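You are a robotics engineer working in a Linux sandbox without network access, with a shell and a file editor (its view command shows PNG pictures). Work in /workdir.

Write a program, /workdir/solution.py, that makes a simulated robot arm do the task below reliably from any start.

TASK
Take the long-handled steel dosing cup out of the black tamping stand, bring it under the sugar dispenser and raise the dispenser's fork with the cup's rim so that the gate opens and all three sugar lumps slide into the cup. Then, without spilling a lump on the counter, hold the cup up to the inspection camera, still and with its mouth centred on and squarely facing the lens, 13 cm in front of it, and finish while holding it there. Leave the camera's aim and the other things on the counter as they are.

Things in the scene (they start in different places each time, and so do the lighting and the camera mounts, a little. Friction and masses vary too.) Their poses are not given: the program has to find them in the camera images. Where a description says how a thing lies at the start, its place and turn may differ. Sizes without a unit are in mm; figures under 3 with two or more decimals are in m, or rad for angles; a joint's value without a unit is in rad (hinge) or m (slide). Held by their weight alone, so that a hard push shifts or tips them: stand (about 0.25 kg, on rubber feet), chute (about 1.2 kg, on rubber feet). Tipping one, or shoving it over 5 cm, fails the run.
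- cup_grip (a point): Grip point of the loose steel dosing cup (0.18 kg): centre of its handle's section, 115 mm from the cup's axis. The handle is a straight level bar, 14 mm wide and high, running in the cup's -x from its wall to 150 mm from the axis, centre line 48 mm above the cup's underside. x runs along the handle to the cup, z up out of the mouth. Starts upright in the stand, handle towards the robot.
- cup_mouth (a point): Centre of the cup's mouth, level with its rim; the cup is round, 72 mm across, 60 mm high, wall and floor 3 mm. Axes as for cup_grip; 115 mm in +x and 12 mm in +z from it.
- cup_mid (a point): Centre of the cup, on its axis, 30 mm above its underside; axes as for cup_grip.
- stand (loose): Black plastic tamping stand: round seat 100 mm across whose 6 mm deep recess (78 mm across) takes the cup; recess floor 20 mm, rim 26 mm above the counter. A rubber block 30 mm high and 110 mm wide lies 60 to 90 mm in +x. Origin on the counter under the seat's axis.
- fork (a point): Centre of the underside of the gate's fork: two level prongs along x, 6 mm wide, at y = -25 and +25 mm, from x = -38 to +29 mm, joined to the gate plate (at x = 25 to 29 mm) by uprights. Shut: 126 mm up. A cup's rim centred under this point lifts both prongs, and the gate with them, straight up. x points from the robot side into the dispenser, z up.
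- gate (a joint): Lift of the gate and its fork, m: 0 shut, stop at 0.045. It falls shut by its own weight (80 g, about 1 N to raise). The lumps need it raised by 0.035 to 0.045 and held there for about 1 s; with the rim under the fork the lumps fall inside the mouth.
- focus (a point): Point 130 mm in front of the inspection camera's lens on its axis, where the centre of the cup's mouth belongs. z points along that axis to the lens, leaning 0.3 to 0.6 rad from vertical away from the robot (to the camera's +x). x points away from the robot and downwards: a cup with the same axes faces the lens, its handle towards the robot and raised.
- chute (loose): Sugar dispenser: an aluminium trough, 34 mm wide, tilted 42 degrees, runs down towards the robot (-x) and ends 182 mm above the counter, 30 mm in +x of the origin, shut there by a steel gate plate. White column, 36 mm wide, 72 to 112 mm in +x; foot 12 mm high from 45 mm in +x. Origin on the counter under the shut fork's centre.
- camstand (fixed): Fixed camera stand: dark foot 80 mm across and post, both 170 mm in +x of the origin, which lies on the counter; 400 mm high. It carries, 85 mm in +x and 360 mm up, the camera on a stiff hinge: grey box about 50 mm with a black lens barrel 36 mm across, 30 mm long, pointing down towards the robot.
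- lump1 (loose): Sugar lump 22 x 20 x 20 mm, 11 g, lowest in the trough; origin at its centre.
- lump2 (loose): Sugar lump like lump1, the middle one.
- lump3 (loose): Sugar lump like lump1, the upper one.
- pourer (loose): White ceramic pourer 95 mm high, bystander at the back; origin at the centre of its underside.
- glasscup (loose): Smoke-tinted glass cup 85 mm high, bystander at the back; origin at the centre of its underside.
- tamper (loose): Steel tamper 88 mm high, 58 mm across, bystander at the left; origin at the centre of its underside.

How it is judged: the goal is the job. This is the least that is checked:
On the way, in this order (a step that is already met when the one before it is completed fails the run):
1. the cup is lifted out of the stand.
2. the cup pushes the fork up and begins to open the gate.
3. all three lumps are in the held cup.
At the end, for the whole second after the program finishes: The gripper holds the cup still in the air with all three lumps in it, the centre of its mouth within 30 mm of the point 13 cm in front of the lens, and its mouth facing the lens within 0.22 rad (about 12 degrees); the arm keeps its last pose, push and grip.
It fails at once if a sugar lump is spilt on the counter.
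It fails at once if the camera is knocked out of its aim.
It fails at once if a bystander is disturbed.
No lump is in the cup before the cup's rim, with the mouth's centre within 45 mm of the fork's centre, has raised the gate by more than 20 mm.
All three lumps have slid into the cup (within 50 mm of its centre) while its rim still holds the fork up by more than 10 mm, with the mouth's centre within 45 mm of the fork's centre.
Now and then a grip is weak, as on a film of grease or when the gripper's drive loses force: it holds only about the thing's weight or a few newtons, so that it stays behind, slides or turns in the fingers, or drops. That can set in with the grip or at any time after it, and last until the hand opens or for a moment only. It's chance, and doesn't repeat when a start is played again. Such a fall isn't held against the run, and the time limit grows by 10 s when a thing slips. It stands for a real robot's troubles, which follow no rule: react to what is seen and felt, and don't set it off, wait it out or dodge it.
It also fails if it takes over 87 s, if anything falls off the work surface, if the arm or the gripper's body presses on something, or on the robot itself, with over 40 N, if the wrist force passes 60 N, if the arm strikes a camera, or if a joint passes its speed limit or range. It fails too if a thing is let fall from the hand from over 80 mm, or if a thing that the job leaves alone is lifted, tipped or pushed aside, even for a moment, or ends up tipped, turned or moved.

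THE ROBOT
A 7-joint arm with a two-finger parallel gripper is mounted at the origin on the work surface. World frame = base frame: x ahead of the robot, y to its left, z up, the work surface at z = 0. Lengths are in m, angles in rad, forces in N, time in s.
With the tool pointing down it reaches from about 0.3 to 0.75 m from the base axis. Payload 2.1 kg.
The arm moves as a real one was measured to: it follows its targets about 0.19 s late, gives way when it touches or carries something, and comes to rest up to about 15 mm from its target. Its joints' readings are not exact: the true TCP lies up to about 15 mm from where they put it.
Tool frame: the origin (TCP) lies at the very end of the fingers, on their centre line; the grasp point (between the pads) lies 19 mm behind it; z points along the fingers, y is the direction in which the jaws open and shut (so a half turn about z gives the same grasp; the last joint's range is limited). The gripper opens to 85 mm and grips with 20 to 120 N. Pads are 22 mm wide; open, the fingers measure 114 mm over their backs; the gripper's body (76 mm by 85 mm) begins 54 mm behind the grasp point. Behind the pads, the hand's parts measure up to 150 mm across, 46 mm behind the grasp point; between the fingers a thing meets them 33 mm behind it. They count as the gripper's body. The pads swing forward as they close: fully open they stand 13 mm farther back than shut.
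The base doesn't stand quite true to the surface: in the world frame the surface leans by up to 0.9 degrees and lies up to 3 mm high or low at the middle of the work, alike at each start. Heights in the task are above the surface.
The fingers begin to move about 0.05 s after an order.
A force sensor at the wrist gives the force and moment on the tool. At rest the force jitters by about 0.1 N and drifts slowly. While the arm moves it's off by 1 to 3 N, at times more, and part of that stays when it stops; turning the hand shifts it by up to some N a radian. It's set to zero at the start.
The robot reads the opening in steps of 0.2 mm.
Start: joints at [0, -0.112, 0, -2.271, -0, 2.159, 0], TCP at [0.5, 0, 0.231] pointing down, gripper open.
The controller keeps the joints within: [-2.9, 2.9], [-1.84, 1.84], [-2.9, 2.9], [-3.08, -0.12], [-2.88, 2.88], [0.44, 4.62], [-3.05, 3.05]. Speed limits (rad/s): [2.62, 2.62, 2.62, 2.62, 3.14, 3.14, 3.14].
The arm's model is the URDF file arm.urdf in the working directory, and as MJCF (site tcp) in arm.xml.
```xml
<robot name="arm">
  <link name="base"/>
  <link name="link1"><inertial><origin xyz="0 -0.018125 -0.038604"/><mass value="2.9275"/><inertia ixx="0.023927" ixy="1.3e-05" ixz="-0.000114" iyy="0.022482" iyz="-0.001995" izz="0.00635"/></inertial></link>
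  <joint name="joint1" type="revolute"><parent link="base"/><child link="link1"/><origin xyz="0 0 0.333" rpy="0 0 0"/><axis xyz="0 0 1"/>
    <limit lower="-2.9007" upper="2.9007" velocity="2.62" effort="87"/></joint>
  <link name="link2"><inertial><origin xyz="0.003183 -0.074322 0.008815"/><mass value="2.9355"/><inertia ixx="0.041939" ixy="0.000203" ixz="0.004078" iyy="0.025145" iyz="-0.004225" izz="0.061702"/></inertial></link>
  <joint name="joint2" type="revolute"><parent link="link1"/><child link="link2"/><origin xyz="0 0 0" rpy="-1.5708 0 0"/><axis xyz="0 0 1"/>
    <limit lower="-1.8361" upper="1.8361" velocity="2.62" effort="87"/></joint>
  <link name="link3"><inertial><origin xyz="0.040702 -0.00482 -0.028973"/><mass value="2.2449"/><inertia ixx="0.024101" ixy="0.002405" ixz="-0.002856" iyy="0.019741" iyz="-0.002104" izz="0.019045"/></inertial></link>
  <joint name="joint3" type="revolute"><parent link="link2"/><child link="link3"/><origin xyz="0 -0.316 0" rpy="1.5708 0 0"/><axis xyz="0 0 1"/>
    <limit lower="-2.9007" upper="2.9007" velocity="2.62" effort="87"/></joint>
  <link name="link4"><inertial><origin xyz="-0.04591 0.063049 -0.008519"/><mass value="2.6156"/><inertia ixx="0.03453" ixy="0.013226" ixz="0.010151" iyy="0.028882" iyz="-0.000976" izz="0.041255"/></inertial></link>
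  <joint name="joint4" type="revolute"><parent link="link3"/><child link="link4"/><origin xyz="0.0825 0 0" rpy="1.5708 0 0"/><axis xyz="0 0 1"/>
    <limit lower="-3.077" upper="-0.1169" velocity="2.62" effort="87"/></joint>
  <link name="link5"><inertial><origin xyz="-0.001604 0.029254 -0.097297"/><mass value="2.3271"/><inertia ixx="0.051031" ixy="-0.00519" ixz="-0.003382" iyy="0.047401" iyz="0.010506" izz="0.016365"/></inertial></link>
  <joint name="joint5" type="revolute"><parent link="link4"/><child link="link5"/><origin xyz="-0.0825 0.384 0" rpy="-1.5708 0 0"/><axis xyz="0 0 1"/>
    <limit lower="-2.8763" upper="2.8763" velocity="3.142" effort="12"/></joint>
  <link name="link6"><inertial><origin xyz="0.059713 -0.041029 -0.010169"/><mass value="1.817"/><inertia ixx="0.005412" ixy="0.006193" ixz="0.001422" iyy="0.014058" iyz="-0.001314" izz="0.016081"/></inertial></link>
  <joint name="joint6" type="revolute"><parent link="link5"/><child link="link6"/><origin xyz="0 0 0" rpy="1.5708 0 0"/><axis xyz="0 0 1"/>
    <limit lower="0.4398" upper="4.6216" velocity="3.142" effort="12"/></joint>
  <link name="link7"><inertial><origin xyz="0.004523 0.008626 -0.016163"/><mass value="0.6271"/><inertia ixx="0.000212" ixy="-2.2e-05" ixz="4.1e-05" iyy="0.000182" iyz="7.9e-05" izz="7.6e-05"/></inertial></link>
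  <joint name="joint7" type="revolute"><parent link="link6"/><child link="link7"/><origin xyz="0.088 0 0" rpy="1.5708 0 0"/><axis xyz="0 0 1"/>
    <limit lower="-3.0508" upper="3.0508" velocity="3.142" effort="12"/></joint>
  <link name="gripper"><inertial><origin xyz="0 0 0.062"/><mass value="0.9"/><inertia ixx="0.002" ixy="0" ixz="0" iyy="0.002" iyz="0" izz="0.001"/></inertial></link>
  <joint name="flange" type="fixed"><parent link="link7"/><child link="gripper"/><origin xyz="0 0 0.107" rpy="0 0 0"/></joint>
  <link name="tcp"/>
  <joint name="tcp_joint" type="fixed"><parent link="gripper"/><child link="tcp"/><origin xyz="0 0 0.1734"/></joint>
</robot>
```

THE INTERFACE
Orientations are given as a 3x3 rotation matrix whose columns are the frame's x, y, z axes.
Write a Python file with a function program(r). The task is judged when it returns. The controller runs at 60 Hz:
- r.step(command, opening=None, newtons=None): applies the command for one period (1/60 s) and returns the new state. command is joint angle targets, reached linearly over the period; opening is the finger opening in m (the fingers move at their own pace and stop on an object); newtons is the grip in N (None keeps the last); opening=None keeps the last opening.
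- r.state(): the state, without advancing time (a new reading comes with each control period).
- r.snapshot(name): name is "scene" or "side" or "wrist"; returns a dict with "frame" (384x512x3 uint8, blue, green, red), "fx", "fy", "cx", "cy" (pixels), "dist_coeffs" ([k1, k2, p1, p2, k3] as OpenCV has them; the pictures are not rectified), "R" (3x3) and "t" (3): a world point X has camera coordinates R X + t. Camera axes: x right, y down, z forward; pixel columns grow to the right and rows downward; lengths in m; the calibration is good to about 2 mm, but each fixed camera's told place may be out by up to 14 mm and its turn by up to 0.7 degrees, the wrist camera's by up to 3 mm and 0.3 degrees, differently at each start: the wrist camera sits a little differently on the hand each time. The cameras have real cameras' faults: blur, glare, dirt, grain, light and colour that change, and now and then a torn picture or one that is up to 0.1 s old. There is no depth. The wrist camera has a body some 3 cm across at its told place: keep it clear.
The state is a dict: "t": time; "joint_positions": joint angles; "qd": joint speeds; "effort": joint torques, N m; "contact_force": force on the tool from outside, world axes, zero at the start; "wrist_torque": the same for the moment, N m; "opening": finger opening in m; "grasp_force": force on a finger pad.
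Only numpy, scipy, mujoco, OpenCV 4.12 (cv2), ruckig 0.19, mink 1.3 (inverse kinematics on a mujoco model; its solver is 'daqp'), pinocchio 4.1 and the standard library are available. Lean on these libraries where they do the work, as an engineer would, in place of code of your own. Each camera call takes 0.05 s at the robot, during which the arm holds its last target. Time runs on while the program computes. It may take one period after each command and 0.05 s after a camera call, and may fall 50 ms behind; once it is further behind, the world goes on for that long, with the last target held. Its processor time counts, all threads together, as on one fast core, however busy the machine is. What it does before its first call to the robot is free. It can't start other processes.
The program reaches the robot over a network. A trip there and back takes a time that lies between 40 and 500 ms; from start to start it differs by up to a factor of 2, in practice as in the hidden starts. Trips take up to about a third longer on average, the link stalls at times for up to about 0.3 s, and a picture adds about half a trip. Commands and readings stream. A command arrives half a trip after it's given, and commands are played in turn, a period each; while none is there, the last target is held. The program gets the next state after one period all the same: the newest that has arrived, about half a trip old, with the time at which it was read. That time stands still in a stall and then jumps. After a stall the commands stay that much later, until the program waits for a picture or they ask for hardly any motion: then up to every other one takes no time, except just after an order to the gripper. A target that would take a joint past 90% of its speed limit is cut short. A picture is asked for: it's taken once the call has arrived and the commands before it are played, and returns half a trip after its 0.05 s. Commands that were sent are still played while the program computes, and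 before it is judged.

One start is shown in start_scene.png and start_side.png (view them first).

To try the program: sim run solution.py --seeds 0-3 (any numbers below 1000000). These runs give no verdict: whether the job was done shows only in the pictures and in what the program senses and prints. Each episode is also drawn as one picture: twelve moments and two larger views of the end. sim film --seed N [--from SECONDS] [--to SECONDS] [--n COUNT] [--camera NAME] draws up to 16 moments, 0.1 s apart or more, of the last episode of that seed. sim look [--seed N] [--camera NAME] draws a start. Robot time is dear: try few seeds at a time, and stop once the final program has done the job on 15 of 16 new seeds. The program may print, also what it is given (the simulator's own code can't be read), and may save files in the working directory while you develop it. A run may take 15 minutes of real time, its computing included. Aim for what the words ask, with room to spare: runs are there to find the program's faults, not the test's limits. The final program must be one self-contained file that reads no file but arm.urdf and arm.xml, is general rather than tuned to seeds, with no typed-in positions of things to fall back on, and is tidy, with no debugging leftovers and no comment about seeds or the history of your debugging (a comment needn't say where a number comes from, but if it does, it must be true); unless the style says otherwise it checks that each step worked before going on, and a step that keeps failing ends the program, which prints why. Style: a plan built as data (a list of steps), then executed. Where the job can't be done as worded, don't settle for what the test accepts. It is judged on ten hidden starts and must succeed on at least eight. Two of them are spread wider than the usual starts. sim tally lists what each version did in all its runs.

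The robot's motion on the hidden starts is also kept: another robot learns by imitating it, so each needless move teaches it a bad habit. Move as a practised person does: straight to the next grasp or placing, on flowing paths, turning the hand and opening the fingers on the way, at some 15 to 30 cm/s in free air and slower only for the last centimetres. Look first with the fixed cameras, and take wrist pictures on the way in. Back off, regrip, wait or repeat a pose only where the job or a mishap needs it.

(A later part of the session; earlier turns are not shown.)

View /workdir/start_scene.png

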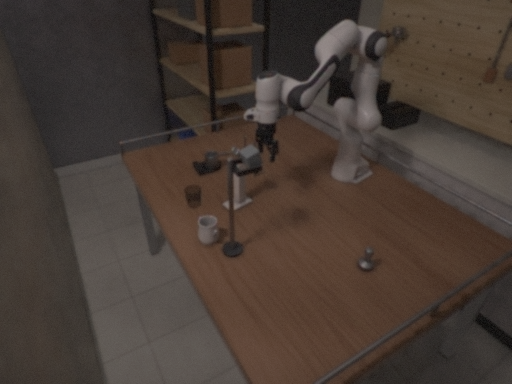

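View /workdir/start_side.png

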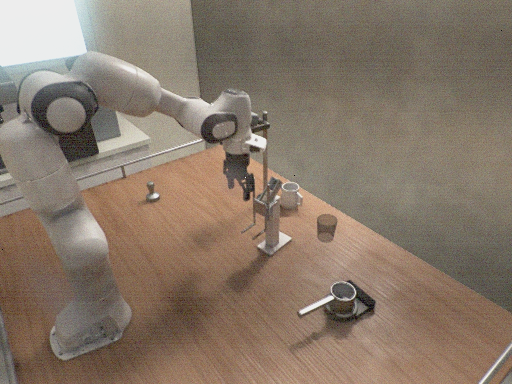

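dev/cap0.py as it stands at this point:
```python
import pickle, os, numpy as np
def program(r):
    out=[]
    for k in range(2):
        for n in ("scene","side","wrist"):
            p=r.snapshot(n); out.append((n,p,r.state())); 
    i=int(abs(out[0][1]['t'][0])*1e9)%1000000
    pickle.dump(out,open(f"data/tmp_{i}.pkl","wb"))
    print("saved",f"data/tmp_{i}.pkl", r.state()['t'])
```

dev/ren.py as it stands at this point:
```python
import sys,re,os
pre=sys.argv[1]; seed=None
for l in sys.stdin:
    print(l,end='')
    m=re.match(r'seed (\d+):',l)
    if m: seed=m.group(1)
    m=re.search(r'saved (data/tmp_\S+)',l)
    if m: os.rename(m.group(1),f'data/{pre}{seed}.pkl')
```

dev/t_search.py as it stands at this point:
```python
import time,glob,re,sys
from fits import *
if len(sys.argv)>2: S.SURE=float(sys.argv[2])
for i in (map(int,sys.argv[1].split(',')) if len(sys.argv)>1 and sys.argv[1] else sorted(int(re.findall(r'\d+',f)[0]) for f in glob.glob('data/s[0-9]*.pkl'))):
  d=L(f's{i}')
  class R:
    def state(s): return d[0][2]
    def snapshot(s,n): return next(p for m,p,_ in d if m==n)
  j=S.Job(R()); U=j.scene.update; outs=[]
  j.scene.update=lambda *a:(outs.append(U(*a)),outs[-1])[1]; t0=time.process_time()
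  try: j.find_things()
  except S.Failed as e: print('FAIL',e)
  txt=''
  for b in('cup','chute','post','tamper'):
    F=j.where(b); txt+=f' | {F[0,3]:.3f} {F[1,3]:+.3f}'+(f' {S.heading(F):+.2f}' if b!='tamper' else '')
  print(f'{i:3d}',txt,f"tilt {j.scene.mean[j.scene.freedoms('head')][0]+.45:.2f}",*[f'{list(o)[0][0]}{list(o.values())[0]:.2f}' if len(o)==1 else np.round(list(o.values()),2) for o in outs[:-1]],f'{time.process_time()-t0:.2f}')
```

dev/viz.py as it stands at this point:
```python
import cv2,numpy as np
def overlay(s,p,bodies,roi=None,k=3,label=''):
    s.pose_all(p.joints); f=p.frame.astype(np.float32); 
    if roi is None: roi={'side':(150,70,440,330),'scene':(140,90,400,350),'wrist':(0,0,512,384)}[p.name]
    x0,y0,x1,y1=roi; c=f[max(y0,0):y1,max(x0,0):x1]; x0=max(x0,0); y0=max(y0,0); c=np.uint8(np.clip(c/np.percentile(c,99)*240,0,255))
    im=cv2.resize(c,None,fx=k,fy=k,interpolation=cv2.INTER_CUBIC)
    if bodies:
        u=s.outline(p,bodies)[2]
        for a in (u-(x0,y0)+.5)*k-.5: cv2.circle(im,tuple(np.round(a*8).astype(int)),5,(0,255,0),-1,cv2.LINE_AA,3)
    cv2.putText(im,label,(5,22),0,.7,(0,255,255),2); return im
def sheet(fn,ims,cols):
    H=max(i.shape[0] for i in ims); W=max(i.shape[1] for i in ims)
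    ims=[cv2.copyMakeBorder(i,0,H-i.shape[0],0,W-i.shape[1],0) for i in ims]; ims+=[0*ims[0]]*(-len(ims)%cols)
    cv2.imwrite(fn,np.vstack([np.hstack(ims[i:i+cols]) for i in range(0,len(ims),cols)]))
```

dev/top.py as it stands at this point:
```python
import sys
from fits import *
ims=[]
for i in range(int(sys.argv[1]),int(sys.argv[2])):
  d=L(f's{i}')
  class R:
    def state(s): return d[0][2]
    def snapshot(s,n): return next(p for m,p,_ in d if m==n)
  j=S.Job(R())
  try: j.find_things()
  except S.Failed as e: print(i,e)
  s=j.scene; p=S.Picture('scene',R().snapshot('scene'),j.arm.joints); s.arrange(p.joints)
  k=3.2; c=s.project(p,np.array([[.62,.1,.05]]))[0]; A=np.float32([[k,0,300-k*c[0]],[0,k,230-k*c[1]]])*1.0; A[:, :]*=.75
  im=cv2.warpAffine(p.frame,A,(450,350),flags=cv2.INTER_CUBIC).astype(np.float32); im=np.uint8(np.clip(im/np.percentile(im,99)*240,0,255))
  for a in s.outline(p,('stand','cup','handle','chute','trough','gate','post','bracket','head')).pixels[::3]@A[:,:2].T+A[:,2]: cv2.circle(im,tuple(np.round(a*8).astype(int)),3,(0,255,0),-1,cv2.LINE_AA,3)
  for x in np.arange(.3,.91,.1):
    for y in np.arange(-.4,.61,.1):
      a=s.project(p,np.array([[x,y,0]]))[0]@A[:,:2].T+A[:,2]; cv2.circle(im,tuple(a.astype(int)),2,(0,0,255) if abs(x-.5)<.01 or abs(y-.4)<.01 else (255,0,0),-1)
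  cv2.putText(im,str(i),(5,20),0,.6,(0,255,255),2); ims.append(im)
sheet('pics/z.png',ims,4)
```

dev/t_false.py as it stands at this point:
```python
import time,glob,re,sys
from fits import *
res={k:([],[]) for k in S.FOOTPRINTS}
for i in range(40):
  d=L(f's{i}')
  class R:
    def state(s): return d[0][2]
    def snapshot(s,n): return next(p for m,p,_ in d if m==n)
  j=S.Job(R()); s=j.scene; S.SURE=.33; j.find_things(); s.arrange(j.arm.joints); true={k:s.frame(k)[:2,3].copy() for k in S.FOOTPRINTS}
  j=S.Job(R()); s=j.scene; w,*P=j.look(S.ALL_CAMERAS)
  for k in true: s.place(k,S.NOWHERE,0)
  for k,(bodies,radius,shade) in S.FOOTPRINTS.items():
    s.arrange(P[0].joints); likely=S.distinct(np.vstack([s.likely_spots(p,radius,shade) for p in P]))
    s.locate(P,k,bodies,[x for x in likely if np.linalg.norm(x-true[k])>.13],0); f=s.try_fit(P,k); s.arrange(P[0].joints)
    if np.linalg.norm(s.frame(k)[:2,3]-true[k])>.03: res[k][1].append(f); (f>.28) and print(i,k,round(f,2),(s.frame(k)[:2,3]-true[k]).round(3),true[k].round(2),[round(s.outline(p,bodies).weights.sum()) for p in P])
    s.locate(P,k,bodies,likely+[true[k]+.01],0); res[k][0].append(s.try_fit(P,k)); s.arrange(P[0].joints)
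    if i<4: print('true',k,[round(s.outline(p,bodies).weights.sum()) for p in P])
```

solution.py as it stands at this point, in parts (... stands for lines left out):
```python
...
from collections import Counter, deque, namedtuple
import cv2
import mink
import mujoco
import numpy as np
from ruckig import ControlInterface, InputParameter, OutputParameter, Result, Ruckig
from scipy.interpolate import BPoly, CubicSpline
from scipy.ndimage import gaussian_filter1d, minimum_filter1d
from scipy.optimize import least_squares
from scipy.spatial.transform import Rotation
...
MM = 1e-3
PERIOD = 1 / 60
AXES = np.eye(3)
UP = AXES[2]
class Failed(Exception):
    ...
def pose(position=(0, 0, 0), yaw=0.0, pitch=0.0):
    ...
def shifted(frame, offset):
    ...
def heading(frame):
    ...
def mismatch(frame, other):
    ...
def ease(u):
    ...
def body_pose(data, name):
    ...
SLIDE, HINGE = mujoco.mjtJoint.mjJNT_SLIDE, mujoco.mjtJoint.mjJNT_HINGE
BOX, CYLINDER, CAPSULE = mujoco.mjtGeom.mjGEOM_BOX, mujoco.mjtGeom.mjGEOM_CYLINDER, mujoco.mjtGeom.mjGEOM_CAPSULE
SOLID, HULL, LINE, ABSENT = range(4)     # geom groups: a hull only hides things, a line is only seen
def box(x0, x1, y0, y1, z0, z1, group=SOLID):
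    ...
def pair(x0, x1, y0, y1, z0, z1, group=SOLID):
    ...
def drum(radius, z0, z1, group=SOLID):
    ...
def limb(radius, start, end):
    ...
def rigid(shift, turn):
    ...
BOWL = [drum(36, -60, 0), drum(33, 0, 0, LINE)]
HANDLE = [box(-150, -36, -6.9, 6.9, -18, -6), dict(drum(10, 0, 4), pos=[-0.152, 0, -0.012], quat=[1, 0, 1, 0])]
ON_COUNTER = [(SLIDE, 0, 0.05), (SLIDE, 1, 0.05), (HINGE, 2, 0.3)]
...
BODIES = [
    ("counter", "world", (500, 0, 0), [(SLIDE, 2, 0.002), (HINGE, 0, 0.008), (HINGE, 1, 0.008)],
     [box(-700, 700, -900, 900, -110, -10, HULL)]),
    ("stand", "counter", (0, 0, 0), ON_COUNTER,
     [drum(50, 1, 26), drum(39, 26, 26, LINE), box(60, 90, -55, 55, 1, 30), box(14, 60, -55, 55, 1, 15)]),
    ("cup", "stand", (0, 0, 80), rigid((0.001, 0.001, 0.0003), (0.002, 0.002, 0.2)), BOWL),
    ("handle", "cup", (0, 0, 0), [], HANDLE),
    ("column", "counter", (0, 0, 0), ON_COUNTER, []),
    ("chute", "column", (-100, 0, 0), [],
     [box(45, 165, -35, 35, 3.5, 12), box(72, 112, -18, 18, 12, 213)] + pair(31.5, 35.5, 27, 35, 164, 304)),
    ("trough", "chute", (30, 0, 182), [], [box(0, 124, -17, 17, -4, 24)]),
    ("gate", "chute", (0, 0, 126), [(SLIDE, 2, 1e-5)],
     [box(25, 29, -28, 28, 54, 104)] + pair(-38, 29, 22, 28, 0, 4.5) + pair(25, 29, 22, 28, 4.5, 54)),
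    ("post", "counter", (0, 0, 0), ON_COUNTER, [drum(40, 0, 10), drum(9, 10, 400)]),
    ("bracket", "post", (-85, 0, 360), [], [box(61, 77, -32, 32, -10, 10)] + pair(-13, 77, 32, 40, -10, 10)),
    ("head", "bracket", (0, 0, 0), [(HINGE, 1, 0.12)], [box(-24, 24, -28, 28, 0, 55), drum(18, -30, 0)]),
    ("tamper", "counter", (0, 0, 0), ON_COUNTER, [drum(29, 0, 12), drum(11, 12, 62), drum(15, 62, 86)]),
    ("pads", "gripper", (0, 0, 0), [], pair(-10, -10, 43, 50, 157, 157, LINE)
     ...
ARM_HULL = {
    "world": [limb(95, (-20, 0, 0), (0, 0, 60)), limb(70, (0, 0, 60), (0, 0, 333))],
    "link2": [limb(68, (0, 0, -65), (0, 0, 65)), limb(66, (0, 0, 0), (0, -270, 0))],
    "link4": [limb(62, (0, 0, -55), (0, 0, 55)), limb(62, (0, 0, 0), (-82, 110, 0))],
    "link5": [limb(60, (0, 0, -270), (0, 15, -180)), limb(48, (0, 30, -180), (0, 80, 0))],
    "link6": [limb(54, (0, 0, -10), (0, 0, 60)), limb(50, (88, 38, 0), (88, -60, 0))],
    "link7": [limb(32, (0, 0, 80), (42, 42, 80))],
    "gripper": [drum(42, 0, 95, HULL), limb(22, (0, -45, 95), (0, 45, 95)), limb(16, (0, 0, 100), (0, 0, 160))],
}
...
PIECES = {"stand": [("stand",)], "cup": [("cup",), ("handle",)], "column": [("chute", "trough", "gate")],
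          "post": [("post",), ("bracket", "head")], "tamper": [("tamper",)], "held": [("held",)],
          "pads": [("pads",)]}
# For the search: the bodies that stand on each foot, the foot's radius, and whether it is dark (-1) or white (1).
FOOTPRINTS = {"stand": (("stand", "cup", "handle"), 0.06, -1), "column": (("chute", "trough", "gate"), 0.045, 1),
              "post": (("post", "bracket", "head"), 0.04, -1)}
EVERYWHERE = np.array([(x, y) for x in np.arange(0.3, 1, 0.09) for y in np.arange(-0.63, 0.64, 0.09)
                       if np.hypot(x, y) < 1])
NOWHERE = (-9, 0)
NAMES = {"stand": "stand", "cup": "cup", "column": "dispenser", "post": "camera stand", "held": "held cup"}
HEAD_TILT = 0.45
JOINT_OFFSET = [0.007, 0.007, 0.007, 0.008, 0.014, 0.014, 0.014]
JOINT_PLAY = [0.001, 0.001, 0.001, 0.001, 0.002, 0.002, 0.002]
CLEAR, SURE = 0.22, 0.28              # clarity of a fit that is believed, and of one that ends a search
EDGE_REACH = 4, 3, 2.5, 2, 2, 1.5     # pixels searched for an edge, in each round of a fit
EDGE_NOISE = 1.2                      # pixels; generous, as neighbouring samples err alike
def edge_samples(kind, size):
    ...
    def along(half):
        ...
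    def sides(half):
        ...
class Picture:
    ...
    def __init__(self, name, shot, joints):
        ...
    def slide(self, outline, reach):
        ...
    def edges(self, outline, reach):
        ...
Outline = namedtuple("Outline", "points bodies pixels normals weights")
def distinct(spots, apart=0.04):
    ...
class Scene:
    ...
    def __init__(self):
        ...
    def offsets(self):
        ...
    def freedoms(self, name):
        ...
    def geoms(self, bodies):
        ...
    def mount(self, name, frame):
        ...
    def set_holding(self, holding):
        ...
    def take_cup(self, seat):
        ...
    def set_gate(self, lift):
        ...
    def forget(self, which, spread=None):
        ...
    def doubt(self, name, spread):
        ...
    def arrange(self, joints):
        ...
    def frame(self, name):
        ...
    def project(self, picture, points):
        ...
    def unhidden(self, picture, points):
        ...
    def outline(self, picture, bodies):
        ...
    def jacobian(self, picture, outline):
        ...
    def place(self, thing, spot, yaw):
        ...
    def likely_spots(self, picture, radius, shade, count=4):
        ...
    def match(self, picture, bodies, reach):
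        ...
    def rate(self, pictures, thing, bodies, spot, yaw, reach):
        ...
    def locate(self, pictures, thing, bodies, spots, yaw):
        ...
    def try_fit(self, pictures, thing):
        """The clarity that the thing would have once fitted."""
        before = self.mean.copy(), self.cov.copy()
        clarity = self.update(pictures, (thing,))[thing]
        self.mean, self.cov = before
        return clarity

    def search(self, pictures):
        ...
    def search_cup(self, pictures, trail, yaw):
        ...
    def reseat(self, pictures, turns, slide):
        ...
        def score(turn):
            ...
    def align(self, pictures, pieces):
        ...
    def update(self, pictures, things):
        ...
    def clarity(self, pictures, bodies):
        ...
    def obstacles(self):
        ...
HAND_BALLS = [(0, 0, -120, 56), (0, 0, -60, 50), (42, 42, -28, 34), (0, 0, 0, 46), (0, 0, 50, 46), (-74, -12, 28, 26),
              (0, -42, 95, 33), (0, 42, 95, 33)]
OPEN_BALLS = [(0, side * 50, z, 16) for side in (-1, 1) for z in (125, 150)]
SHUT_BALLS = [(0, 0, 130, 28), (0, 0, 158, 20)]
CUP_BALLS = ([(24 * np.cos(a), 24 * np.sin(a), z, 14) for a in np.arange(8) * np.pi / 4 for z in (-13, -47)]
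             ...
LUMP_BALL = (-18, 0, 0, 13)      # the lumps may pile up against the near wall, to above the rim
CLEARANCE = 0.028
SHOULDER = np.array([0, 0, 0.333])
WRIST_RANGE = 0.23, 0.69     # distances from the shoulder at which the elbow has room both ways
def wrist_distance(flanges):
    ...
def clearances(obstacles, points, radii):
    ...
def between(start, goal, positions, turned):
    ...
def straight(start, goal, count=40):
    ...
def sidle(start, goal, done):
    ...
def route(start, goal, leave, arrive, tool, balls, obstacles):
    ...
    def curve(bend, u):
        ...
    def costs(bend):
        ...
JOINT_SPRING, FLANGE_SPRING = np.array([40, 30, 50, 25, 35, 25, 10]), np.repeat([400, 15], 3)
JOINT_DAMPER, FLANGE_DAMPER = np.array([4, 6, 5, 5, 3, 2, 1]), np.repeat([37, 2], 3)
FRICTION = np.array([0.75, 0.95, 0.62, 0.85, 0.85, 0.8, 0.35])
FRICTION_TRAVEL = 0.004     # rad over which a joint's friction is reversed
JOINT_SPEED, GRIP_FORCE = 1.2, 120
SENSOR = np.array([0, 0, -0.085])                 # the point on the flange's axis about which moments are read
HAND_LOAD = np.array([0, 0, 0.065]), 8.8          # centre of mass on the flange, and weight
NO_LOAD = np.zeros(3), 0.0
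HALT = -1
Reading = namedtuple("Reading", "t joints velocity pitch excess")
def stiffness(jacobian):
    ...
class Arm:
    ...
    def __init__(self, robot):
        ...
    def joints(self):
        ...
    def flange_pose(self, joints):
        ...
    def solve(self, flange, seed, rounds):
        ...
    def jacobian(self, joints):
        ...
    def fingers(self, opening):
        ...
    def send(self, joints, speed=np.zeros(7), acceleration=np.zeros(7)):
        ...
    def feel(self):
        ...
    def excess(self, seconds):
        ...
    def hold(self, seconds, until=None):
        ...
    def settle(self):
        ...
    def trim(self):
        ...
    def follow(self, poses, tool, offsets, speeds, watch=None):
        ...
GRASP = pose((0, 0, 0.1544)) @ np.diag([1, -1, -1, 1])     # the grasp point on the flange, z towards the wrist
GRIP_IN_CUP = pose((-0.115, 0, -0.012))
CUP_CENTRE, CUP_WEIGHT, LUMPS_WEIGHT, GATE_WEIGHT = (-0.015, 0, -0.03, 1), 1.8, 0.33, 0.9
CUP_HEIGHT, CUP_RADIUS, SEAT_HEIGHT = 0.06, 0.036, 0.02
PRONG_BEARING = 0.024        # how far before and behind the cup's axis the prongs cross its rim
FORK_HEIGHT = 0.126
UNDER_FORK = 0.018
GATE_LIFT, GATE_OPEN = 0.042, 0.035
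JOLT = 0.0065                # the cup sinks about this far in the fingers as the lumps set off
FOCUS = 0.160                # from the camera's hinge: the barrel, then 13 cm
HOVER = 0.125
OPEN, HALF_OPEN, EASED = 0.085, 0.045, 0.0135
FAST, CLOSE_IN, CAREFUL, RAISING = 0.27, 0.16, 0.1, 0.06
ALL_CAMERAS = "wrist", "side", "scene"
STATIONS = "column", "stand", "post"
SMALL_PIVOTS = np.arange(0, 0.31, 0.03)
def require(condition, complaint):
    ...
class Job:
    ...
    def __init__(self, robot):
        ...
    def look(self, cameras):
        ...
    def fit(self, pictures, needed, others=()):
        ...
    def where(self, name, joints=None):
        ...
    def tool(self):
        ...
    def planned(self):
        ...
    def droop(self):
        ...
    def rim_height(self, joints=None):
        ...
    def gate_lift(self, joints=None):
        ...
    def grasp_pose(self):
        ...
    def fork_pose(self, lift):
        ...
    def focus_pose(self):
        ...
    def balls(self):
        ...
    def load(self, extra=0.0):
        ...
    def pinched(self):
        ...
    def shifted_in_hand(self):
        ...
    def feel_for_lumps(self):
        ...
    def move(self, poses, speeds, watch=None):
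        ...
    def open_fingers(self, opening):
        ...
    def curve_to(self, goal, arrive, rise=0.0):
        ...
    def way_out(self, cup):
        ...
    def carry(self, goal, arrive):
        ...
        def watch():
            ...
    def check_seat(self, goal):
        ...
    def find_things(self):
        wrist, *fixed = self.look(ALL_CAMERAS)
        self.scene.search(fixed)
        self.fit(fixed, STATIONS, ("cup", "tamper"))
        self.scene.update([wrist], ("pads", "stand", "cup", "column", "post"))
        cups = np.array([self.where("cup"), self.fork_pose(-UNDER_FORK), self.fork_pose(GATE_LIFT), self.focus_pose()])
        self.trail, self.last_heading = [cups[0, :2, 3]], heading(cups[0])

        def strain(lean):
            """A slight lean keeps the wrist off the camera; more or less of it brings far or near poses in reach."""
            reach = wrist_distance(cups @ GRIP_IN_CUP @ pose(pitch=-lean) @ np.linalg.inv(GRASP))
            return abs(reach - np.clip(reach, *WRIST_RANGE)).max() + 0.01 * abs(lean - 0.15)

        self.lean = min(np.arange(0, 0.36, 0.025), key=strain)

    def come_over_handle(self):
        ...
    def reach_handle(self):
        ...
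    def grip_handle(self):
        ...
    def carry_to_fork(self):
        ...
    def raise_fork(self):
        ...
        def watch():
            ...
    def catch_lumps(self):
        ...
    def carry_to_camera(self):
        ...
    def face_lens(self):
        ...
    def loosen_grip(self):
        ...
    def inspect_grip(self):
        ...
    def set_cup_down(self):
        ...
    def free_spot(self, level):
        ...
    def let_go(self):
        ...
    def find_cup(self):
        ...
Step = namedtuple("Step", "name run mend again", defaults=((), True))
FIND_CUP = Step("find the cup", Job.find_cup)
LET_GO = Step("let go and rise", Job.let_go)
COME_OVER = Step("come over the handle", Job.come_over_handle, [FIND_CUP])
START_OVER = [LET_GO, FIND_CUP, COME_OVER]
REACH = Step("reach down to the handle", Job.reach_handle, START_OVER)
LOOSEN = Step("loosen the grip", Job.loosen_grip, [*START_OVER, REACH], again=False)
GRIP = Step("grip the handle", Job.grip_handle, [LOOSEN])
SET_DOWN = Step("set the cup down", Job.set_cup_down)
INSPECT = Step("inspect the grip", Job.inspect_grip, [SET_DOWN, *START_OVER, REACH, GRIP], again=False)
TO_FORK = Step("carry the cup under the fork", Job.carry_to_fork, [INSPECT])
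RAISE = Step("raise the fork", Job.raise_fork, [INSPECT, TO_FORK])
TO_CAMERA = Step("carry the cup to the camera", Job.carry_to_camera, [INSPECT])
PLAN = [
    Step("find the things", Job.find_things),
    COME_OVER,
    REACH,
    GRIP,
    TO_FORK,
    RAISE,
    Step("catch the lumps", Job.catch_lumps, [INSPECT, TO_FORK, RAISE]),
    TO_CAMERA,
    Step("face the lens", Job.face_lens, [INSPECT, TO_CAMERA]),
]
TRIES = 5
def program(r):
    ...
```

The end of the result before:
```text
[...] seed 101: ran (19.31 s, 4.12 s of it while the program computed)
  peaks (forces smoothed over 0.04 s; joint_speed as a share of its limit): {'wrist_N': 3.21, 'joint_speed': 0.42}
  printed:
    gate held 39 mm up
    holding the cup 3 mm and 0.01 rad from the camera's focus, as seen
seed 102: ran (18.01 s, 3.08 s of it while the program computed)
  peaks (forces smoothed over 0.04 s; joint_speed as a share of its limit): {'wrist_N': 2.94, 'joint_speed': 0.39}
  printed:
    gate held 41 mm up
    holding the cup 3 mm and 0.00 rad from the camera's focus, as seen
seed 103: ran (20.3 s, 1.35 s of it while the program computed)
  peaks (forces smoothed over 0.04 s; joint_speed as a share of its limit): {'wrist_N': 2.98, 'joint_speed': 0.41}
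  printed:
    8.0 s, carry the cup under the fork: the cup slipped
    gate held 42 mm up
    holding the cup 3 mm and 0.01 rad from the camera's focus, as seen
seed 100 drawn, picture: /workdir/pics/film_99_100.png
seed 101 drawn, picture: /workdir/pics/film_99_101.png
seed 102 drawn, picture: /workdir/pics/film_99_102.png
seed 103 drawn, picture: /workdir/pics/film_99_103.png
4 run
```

```bash
cd /workdir && export OMP_NUM_THREADS=1 OPENBLAS_NUM_THREADS=1; sim run dev/cap0.py --seeds 101-102 | python dev/ren.py s | tail -1; python dev/t_search.py 101,102; python dev/top.py 101 103; cp pics/z.png pics/z2.png; cat > dev/ends.py <<'E'
import sys,glob,cv2,numpy as np
from viz import sheet
ims=[]
for seed in sys.argv[1:]:
    f=max(glob.glob(f'pics/film_*_{seed}.png'),key=lambda f:int(f.split('_')[1])); im=cv2.imread(f)
    side=cv2.resize(im[675+40:675+400,600+120:600+560],None,fx=1.35,fy=1.35,interpolation=cv2.INTER_CUBIC); sc=cv2.resize(im[450+40:450+200,900+70:900+240],(round(170*486/160),486),interpolation=cv2.INTER_CUBIC)
    t=np.hstack([side,sc]); t=np.uint8(np.clip(t/np.percentile(t,99)*245,0,255)); cv2.putText(t,seed,(5,25),0,.8,(0,255,255),2); ims.append(t)
sheet('pics/z.png',ims,2)
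E
python dev/ends.py 100 101 102 103
```

View /workdir/pics/z.png

View /workdir/pics/z2.png

```text
2 run
101  | 0.582 -0.274 +0.02 | 0.488 -0.057 -0.53 | 0.748 +0.350 +0.08 | 0.469 +0.405 tilt 0.55 s0.59 c0.54 p0.12 p0.16 p0.63 [0.55 0.59 0.62 0.68 0.45] 3.06
102  | 0.657 +0.031 +0.09 | 0.673 -0.238 +0.57 | 0.779 +0.322 -0.05 | 0.529 +0.472 tilt 0.46 s0.26 s0.26 s0.26 c0.55 p0.46 [0.56 0.3  0.48 0.59 0.45] 2.98
```

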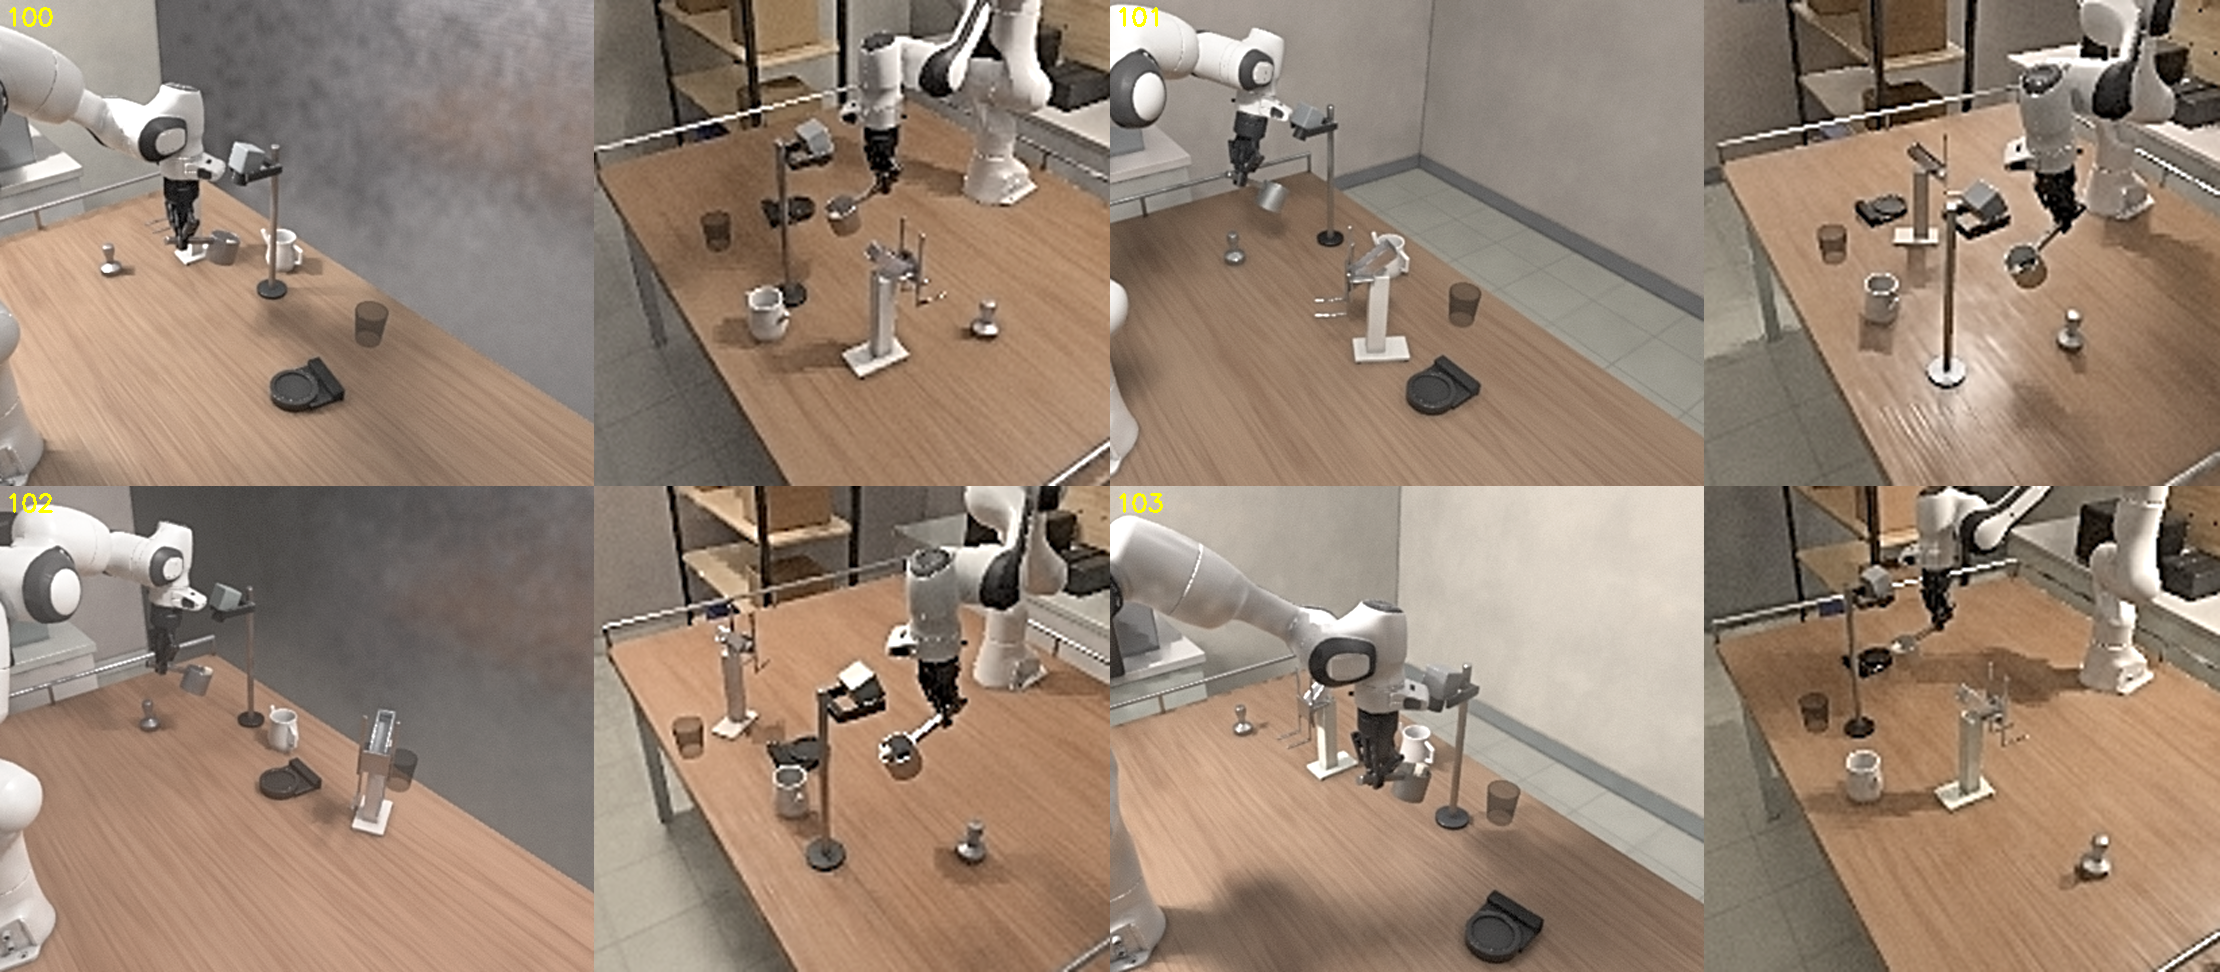

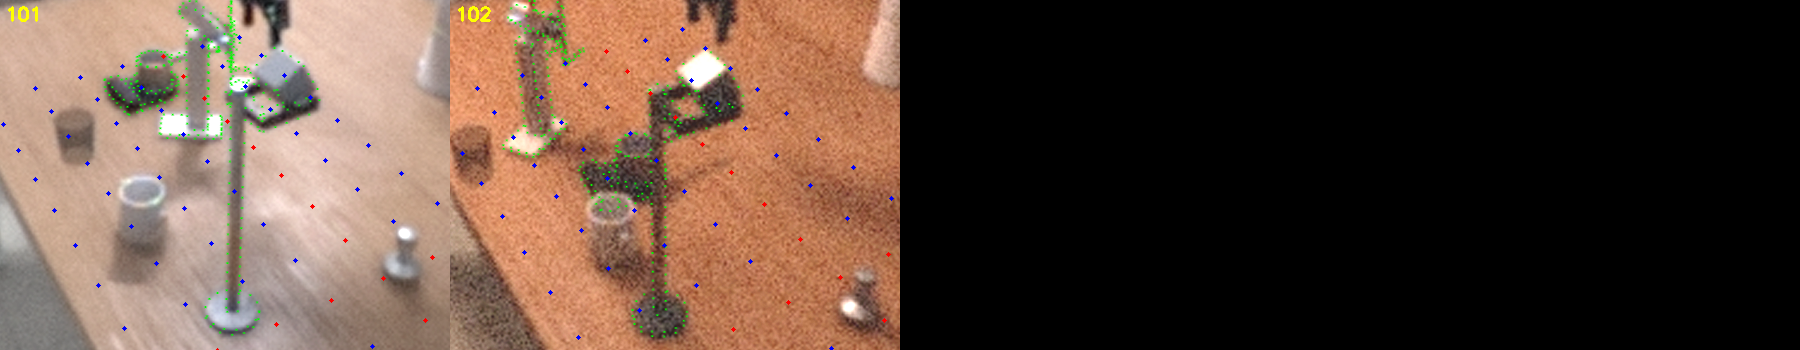

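```bash
cd /workdir && export OMP_NUM_THREADS=1 OPENBLAS_NUM_THREADS=1; python - <<'E'
s=open('solution.py').read()
def rep(a,b,n=1):
    global s
    assert s.count(a)==n,(a,s.count(a)); s=s.replace(a,b)
rep('''        """The clarity that the thing would have once fitted."""
        before = self.mean.copy(), self.cov.copy()
        clarity = self.update(pictures, (thing,))[thing]
''','''        """The clarity that the thing would have once fitted; the stand's is taken together with its cup's."""
        before = self.mean.copy(), self.cov.copy()
        clarity = np.mean(list(self.update(pictures, ("stand", "cup") if thing == "stand" else (thing,)).values()))
''')
rep('''self.fit(fixed, STATIONS, ("cup", "tamper"))''','''self.fit(fixed, ("column", "post", "cup"), ("stand", "tamper"))''')
rep('''NAMES = {"stand": "stand", "cup"''','''NAMES = {"cup"''')
open('solution.py','w').write(s)
E
python dev/t_search.py | cut -c1-210; sed -i 's/S.SURE=.33; //; s/(f>.28)/(f>.27 and k=="stand")/; /if i<4/d' dev/t_false.py; sed -i "s/for k in true: s.place(k,S.NOWHERE,0)/for k in (*true,'tamper'): s.place(k,S.NOWHERE,0)/" dev/t_false.py; python dev/t_false.py
```

```text
  0  | 0.550 -0.248 -0.11 | 0.557 -0.002 +0.31 | 0.723 +0.277 -0.16 | 0.546 +0.405 tilt 0.45 [0.52 0.52] c0.45 p0.58 [0.5  0.58 0.65 0.55 0.44] 1.11
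  1  | 0.621 -0.058 +0.09 | 0.624 -0.272 +0.08 | 0.804 +0.275 +0.01 | 0.576 +0.433 tilt 0.56 [0.48 0.61] c0.53 p0.58 [0.53 0.58 0.7  0.5  0.48] 1.18
  2  | 0.485 +0.338 +0.00 | 0.612 -0.034 -0.53 | 0.656 -0.263 -0.15 | 0.583 +0.497 tilt 0.36 [0.51 0.64] c0.49 p0.59 [0.51 0.59 0.62 0.52 0.42] 1.10
  3  | 0.579 -0.088 -0.03 | 0.646 -0.255 -0.14 | 0.748 +0.200 -0.02 | 0.600 +0.508 tilt 0.49 [0.5  0.53] c0.52 p0.65 [0.53 0.66 0.58 0.53 0.45] 1.10
  4  | 0.613 +0.260 -0.01 | 0.600 -0.035 +0.25 | 0.781 -0.338 +0.00 | 0.530 +0.501 tilt 0.37 [0.33 0.49] c0.37 p0.49 [0.38 0.49 0.5  0.33 0.43] 1.06
  5  | 0.581 -0.340 -0.15 | 0.632 +0.252 -0.16 | 0.752 -0.091 -0.13 | 0.507 +0.511 tilt 0.29 [0.5  0.64] c0.45 p0.61 [0.45 0.59 0.64 0.51 0.42] 1.04
  6  | 0.572 -0.257 -0.17 | 0.609 +0.271 -0.09 | 0.763 +0.096 +0.12 | 0.531 +0.511 tilt 0.49 [0.54 0.62] c0.48 p0.62 [0.47 0.62 0.64 0.59 0.48] 1.06
  7  | 0.538 -0.292 +0.06 | 0.487 +0.008 -0.04 | 0.691 +0.319 -0.08 | 0.496 +0.609 tilt 0.47 [0.55 0.53] c0.47 p0.48 [0.52 0.5  0.55 0.54 0.41] 1.08
  8  | 0.589 +0.269 +0.09 | 0.581 -0.310 +0.14 | 0.798 -0.088 -0.08 | 0.608 +0.503 tilt 0.43 [0.44 0.69] c0.45 p0.54 [0.51 0.54 0.67 0.42 0.48] 1.06
  9  | 0.504 -0.250 +0.22 | 0.635 +0.048 +0.29 | 0.734 +0.314 -0.17 | 0.536 +0.505 tilt 0.40 [0.43 0.67] c0.50 p0.61 [0.51 0.61 0.69 0.57 0.38] 1.06
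 10  | 0.625 -0.294 -0.32 | 0.632 -0.010 -0.07 | 0.837 +0.249 -0.08 | 0.592 +0.472 tilt 0.47 [0.38 0.51] c0.42 p0.54 [0.52 0.54 0.72 0.48 0.47] 1.02
 11  | 0.600 -0.051 +0.39 | 0.603 +0.170 -0.27 | 0.773 -0.381 +0.01 | 0.586 +0.441 tilt 0.50 [0.34 0.48] c0.46 p0.60 [0.46 0.6  0.63 0.43 0.45] 1.02
 12  | 0.544 -0.185 -0.17 | 0.586 +0.016 +0.00 | 0.660 +0.424 +0.03 | 0.401 +0.561 tilt 0.38 [0.46 0.64] c0.48 p0.66 [0.49 0.65 0.7  0.6  0.44] 1.04
 13  | 0.615 -0.329 -0.11 | 0.570 -0.080 -0.44 | 0.777 +0.283 +0.10 | 0.519 +0.544 tilt 0.34 [0.51 0.59] c0.51 p0.62 [0.54 0.62 0.7  0.56 0.46] 1.09
 14  | 0.560 -0.100 +0.26 | 0.570 -0.307 +0.12 | 0.738 +0.158 -0.12 | 0.541 +0.509 tilt 0.54 [0.43 0.63] c0.56 p0.58 [0.56 0.58 0.65 0.47 0.46] 1.12
 15  | 0.511 +0.385 -0.27 | 0.587 -0.208 +0.37 | 0.668 +0.068 +0.13 | 0.437 +0.593 tilt 0.57 [0.45 0.66] c0.55 p0.45 [0.54 0.45 0.66 0.45 0.46] 1.09
 16  | 0.553 -0.390 -0.00 | 0.579 +0.023 -0.09 | 0.762 +0.203 +0.09 | 0.564 +0.497 tilt 0.44 [0.59 0.61] c0.45 p0.17 p0.46 [0.53 0.47 0.68 0.62 0.4 ] 1.38
 17  | 0.560 +0.244 -0.02 | 0.645 -0.285 +0.12 | 0.682 -0.039 +0.00 | 0.523 +0.462 tilt 0.56 [0.41 0.6 ] c0.43 p0.51 [0.42 0.51 0.6  0.41 0.39] 1.02
 18  | 0.494 +0.202 -0.13 | 0.524 -0.381 +0.05 | 0.710 -0.091 +0.09 | 0.431 +0.370 tilt 0.48 [0.4  0.64] c0.43 p0.56 [0.49 0.57 0.65 0.41 0.45] 1.02
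 19  | 0.601 +0.017 -0.22 | 0.617 -0.206 -0.27 | 0.776 +0.324 -0.01 | 0.530 +0.492 tilt 0.48 [0.55 0.54] c0.58 p0.11 p0.60 [0.57 0.59 0.61 0.59 0.43] 1.34
 20  | 0.540 +0.184 +0.17 | 0.578 -0.269 -0.14 | 0.720 -0.158 -0.08 | 0.576 +0.461 tilt 0.36 [0.41 0.64] c0.43 p0.46 [0.47 0.45 0.63 0.41 0.34] 1.04
 21  | 0.525 -0.258 -0.34 | 0.523 +0.235 -0.30 | 0.671 +0.074 +0.06 | 0.432 +0.505 tilt 0.38 [0.36 0.5 ] c0.38 p0.46 [0.39 0.47 0.53 0.37 0.35] 1.08
 22  | 0.563 -0.363 +0.02 | 0.570 +0.301 +0.25 | 0.763 -0.066 -0.17 | 0.524 +0.491 tilt 0.45 [0.56 0.63] c0.57 p0.67 [0.56 0.68 0.63 0.58 0.46] 1.06
 23  | 0.611 +0.265 -0.17 | 0.637 +0.005 +0.14 | 0.785 -0.357 -0.04 | 0.626 +0.467 tilt 0.46 [0.42 0.58] c0.48 p0.60 [0.47 0.6  0.57 0.42 0.44] 1.08
 24  | 0.551 +0.250 -0.17 | 0.556 -0.060 -0.12 | 0.759 -0.333 -0.05 | 0.515 +0.522 tilt 0.42 [0.53 0.65] c0.53 p0.61 [0.53 0.61 0.65 0.53 0.42] 1.07
 25  | 0.522 -0.391 -0.04 | 0.556 -0.087 +0.16 | 0.694 +0.223 +0.13 | 0.470 +0.558 tilt 0.49 [0.48 0.52] c0.48 p0.47 [0.49 0.47 0.66 0.55 0.43] 1.05
 26  | 0.574 -0.067 +0.26 | 0.543 -0.399 -0.12 | 0.717 +0.205 -0.05 | 0.532 +0.462 tilt 0.44 [0.44 0.57] c0.52 p0.53 [0.52 0.52 0.59 0.49 0.52] 1.06
 27  | 0.542 +0.181 +0.01 | 0.626 -0.070 -0.14 | 0.678 -0.404 -0.13 | 0.497 +0.552 tilt 0.31 [0.51 0.69] c0.49 p0.66 [0.5  0.66 0.69 0.51 0.46] 1.23
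 28  | 0.531 -0.084 -0.35 | 0.638 -0.230 +0.33 | 0.762 +0.271 +0.17 | 0.636 +0.487 tilt 0.58 [0.54 0.59] c0.58 p0.53 [0.58 0.54 0.63 0.58 0.45] 1.27
 29  | 0.503 +0.219 +0.02 | 0.591 -0.031 -0.31 | 0.669 -0.396 +0.06 | 0.530 +0.466 tilt 0.37 [0.49 0.64] c0.51 p0.61 [0.51 0.61 0.64 0.48 0.43] 1.08
 30  | 0.550 -0.192 +0.09 | 0.502 +0.331 -0.26 | 0.747 +0.132 +0.05 | 0.654 +0.435 tilt 0.38 [0.51 0.69] c0.47 p0.61 [0.47 0.6  0.69 0.55 0.48] 1.06
 31  | 0.592 -0.292 -0.10 | 0.608 +0.024 -0.09 | 0.749 +0.327 +0.22 | 0.546 +0.486 tilt 0.50 [0.39 0.59] c0.46 p0.57 [0.47 0.57 0.64 0.46 0.44] 1.07
 32  | 0.586 +0.415 -0.22 | 0.659 -0.238 +0.49 | 0.798 +0.141 +0.00 | 0.613 +0.544 tilt 0.41 [0.54 0.67] c0.53 p0.67 [0.55 0.67 0.67 0.52 0.4 ] 1.04
 33  | 0.485 -0.351 +0.00 | 0.593 -0.091 +0.11 | 0.670 +0.221 -0.17 | 0.589 +0.485 tilt 0.51 [0.44 0.6 ] c0.48 p0.59 [0.48 0.59 0.64 0.5  0.45] 1.07
 34  | 0.491 +0.213 +0.24 | 0.541 -0.302 -0.05 | 0.702 -0.081 +0.06 | 0.555 +0.550 tilt 0.32 [0.41 0.58] c0.54 p0.60 [0.6  0.6  0.6  0.42 0.44] 1.08
 35  | 0.585 -0.125 +0.05 | 0.602 +0.300 -0.21 | 0.741 -0.355 +0.17 | 0.561 +0.501 tilt 0.42 [0.49 0.68] c0.48 p0.61 [0.47 0.61 0.68 0.49 0.52] 1.04
 36  | 0.609 +0.052 -0.16 | 0.557 +0.288 +0.20 | 0.744 -0.275 -0.03 | 0.520 +0.455 tilt 0.31 [0.56 0.57] c0.57 p0.67 [0.56 0.67 0.65 0.57 0.46] 1.05
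 37  | 0.541 +0.361 +0.02 | 0.567 -0.088 +0.05 | 0.670 -0.260 +0.06 | 0.440 +0.592 tilt 0.35 [0.45 0.62] c0.53 p0.54 [0.52 0.54 0.61 0.44 0.42] 1.06
 38  | 0.502 +0.219 +0.02 | 0.495 -0.253 +0.41 | 0.708 -0.123 -0.17 | 0.445 +0.366 tilt 0.39 [0.47 0.65] c0.61 p0.56 [0.63 0.57 0.65 0.47 0.46] 1.07
 39  | 0.532 +0.128 +0.10 | 0.566 +0.352 -0.18 | 0.731 -0.167 +0.07 | 0.494 +0.487 tilt 0.43 [0.34 0.54] c0.45 p0.59 [0.44 0.59 0.62 0.41 0.45] 1.10
 40  | 0.625 +0.001 -0.10 | 0.608 +0.202 +0.19 | 0.786 -0.339 -0.20 | 0.511 +0.464 tilt 0.45 [0.39 0.47] c0.51 p0.60 [0.51 0.59 0.6  0.4  0.44] 1.06
 41  | 0.568 -0.316 +0.32 | 0.600 +0.274 +0.30 | 0.778 -0.005 +0.10 | 0.568 +0.490 tilt 0.41 [0.44 0.63] c0.49 p0.57 [0.49 0.56 0.62 0.47 0.39] 1.07
 42  | 0.587 +0.338 +0.14 | 0.511 -0.096 +0.15 | 0.704 -0.234 +0.19 | 0.513 +0.509 tilt 0.42 [0.36 0.54] c0.46 p0.49 [0.45 0.49 0.55 0.38 0.35] 1.06
 43  | 0.578 -0.036 +0.10 | 0.614 +0.272 +0.16 | 0.735 -0.295 +0.14 | 0.531 +0.445 tilt 0.38 [0.42 0.63] c0.41 p0.52 [0.41 0.52 0.65 0.44 0.44] 1.05
 44  | 0.573 -0.025 +0.35 | 0.559 +0.307 +0.27 | 0.787 -0.346 -0.05 | 0.560 +0.444 tilt 0.48 [0.5  0.58] c0.49 p0.59 [0.48 0.59 0.58 0.5  0.45] 1.06
 45  | 0.562 -0.303 +0.31 | 0.588 +0.056 -0.06 | 0.741 +0.315 -0.11 | 0.503 +0.455 tilt 0.41 [0.49 0.59] c0.44 p0.47 [0.47 0.47 0.63 0.53 0.46] 1.01
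 46  | 0.645 +0.264 -0.08 | 0.615 -0.125 +0.16 | 0.784 -0.297 +0.00 | 0.515 +0.489 tilt 0.50 [0.4  0.55] c0.52 p0.61 [0.51 0.6  0.55 0.41 0.46] 1.02
 47  | 0.544 +0.068 -0.28 | 0.519 -0.217 +0.23 | 0.695 +0.416 +0.10 | 0.481 +0.434 tilt 0.52 [0.54 0.56] c0.48 p0.50 [0.48 0.51 0.61 0.53 0.43] 1.03
 48  | 0.574 +0.328 +0.19 | 0.608 -0.220 +0.22 | 0.766 +0.021 -0.17 | 0.539 +0.462 tilt 0.55 [0.42 0.61] c0.47 p0.57 [0.52 0.57 0.61 0.43 0.43] 1.00
 49  | 0.567 -0.080 -0.11 | 0.613 +0.254 +0.14 | 0.725 -0.368 +0.05 | 0.624 +0.526 tilt 0.34 [0.48 0.56] c0.41 p0.65 [0.42 0.65 0.58 0.5  0.43] 1.04
 50  | 0.581 -0.282 +0.27 | 0.557 +0.091 +0.12 | 0.780 +0.343 -0.03 | 0.532 +0.520 tilt 0.47 [0.45 0.63] c0.36 p0.12 p0.49 [0.49 0.5  0.62 0.46 0.36] 1.26
 51  | 0.540 +0.181 -0.26 | 0.486 -0.317 -0.42 | 0.698 -0.104 +0.10 | 0.400 +0.601 tilt 0.42 [0.41 0.63] c0.50 p0.58 [0.58 0.58 0.63 0.41 0.44] 1.07
 52  | 0.585 +0.033 -0.24 | 0.543 -0.350 -0.16 | 0.757 +0.306 -0.01 | 0.503 +0.434 tilt 0.39 [0.46 0.56] c0.50 p0.51 [0.5  0.54 0.61 0.48 0.47] 1.03
 53  | 0.602 +0.366 +0.32 | 0.671 -0.205 -0.15 | 0.779 +0.047 -0.10 | 0.600 +0.505 tilt 0.32 [0.45 0.64] c0.49 p0.64 [0.51 0.64 0.64 0.45 0.47] 1.10
 54  | 0.562 +0.069 -0.07 | 0.593 +0.237 +0.03 | 0.796 -0.189 +0.08 | 0.587 +0.515 tilt 0.42 [0.33 0.47] c0.40 p0.53 [0.4  0.53 0.66 0.44 0.5 ] 0.97
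 55  | 0.473 -0.389 -0.09 | 0.589 +0.248 +0.22 | 0.677 -0.062 +0.02 | 0.466 +0.594 tilt 0.54 [0.42 0.55] c0.49 p0.46 [0.49 0.45 0.57 0.43 0.43] 1.05
 56  | 0.617 -0.316 +0.05 | 0.587 -0.093 -0.07 | 0.801 +0.277 +0.02 | 0.584 +0.518 tilt 0.51 [0.41 0.53] c0.49 p0.52 [0.51 0.51 0.66 0.46 0.42] 1.03
 57  | 0.539 +0.243 -0.25 | 0.520 -0.219 +0.00 | 0.689 -0.078 -0.02 | 0.478 +0.495 tilt 0.55 [0.51 0.66] c0.52 p0.52 [0.56 0.54 0.65 0.51 0.46] 1.07
 58  | 0.493 +0.233 +0.03 | 0.603 +0.052 -0.34 | 0.682 -0.381 -0.09 | 0.566 +0.462 tilt 0.44 [0.38 0.65] c0.41 p0.53 [0.41 0.53 0.65 0.38 0.48] 1.04
 59  | 0.519 -0.137 -0.20 | 0.594 +0.329 +0.10 | 0.682 -0.376 +0.08 | 0.554 +0.456 tilt 0.49 [0.47 0.58] c0.46 p0.63 [0.45 0.63 0.56 0.47 0.44] 1.06
 60  | 0.550 -0.095 +0.27 | 0.562 +0.330 +0.39 | 0.679 -0.443 -0.18 | 0.479 +0.444 tilt 0.44 [0.48 0.64] c0.46 p0.57 [0.46 0.57 0.63 0.48 0.42] 1.05
 61  | 0.612 -0.233 -0.05 | 0.604 +0.210 +0.10 | 0.802 +0.092 +0.05 | 0.610 +0.514 tilt 0.33 [0.51 0.62] c0.51 p0.55 [0.5  0.55 0.62 0.52 0.46] 1.15
 62  | 0.624 -0.357 -0.05 | 0.632 +0.216 +0.31 | 0.778 -0.050 -0.16 | 0.516 +0.446 tilt 0.48 [0.49 0.64] c0.47 p0.48 [0.46 0.48 0.65 0.53 0.46] 1.10
 63  | 0.570 -0.063 +0.01 | 0.629 +0.279 -0.12 | 0.758 -0.315 -0.01 | 0.598 +0.475 tilt 0.46 [0.36 0.5 ] c0.32 p0.45 [0.31 0.45 0.5  0.39 0.37] 1.06
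101  | 0.583 -0.275 +0.02 | 0.490 -0.057 -0.53 | 0.748 +0.350 +0.07 | 0.470 +0.405 tilt 0.56 [0.6 0.6] c0.54 p0.12 p0.16 p0.63 [0.55 0.62 0.68 0.59 0.44] 3.08
102  | 0.657 +0.031 +0.09 | 0.674 -0.237 +0.57 | 0.780 +0.323 -0.06 | 0.529 +0.472 tilt 0.47 [0.28 0.56] c0.55 p0.46 [0.55 0.48 0.59 0.29 0.45] 1.11
0 stand 0.27 [0.197 0.334] [ 0.55 -0.25] [90, 107]
5 stand 0.28 [0.246 0.419] [ 0.58 -0.34] [87, 111]
8 stand 0.32 [ 0.187 -0.117] [0.59 0.27] [88, 109]
13 stand 0.28 [0.16  0.159] [ 0.61 -0.33] [107, 88]
19 stand 0.27 [0.214 0.126] [0.6  0.02] [100, 114]
22 stand 0.29 [0.251 0.55 ] [ 0.56 -0.36] [82, 116]
24 stand 0.28 [ 0.242 -0.392] [0.55 0.25] [104, 91]
31 stand 0.27 [0.182 0.137] [ 0.59 -0.29] [105, 91]
38 stand 0.27 [ 0.289 -0.405] [0.5  0.22] [108, 91]
```

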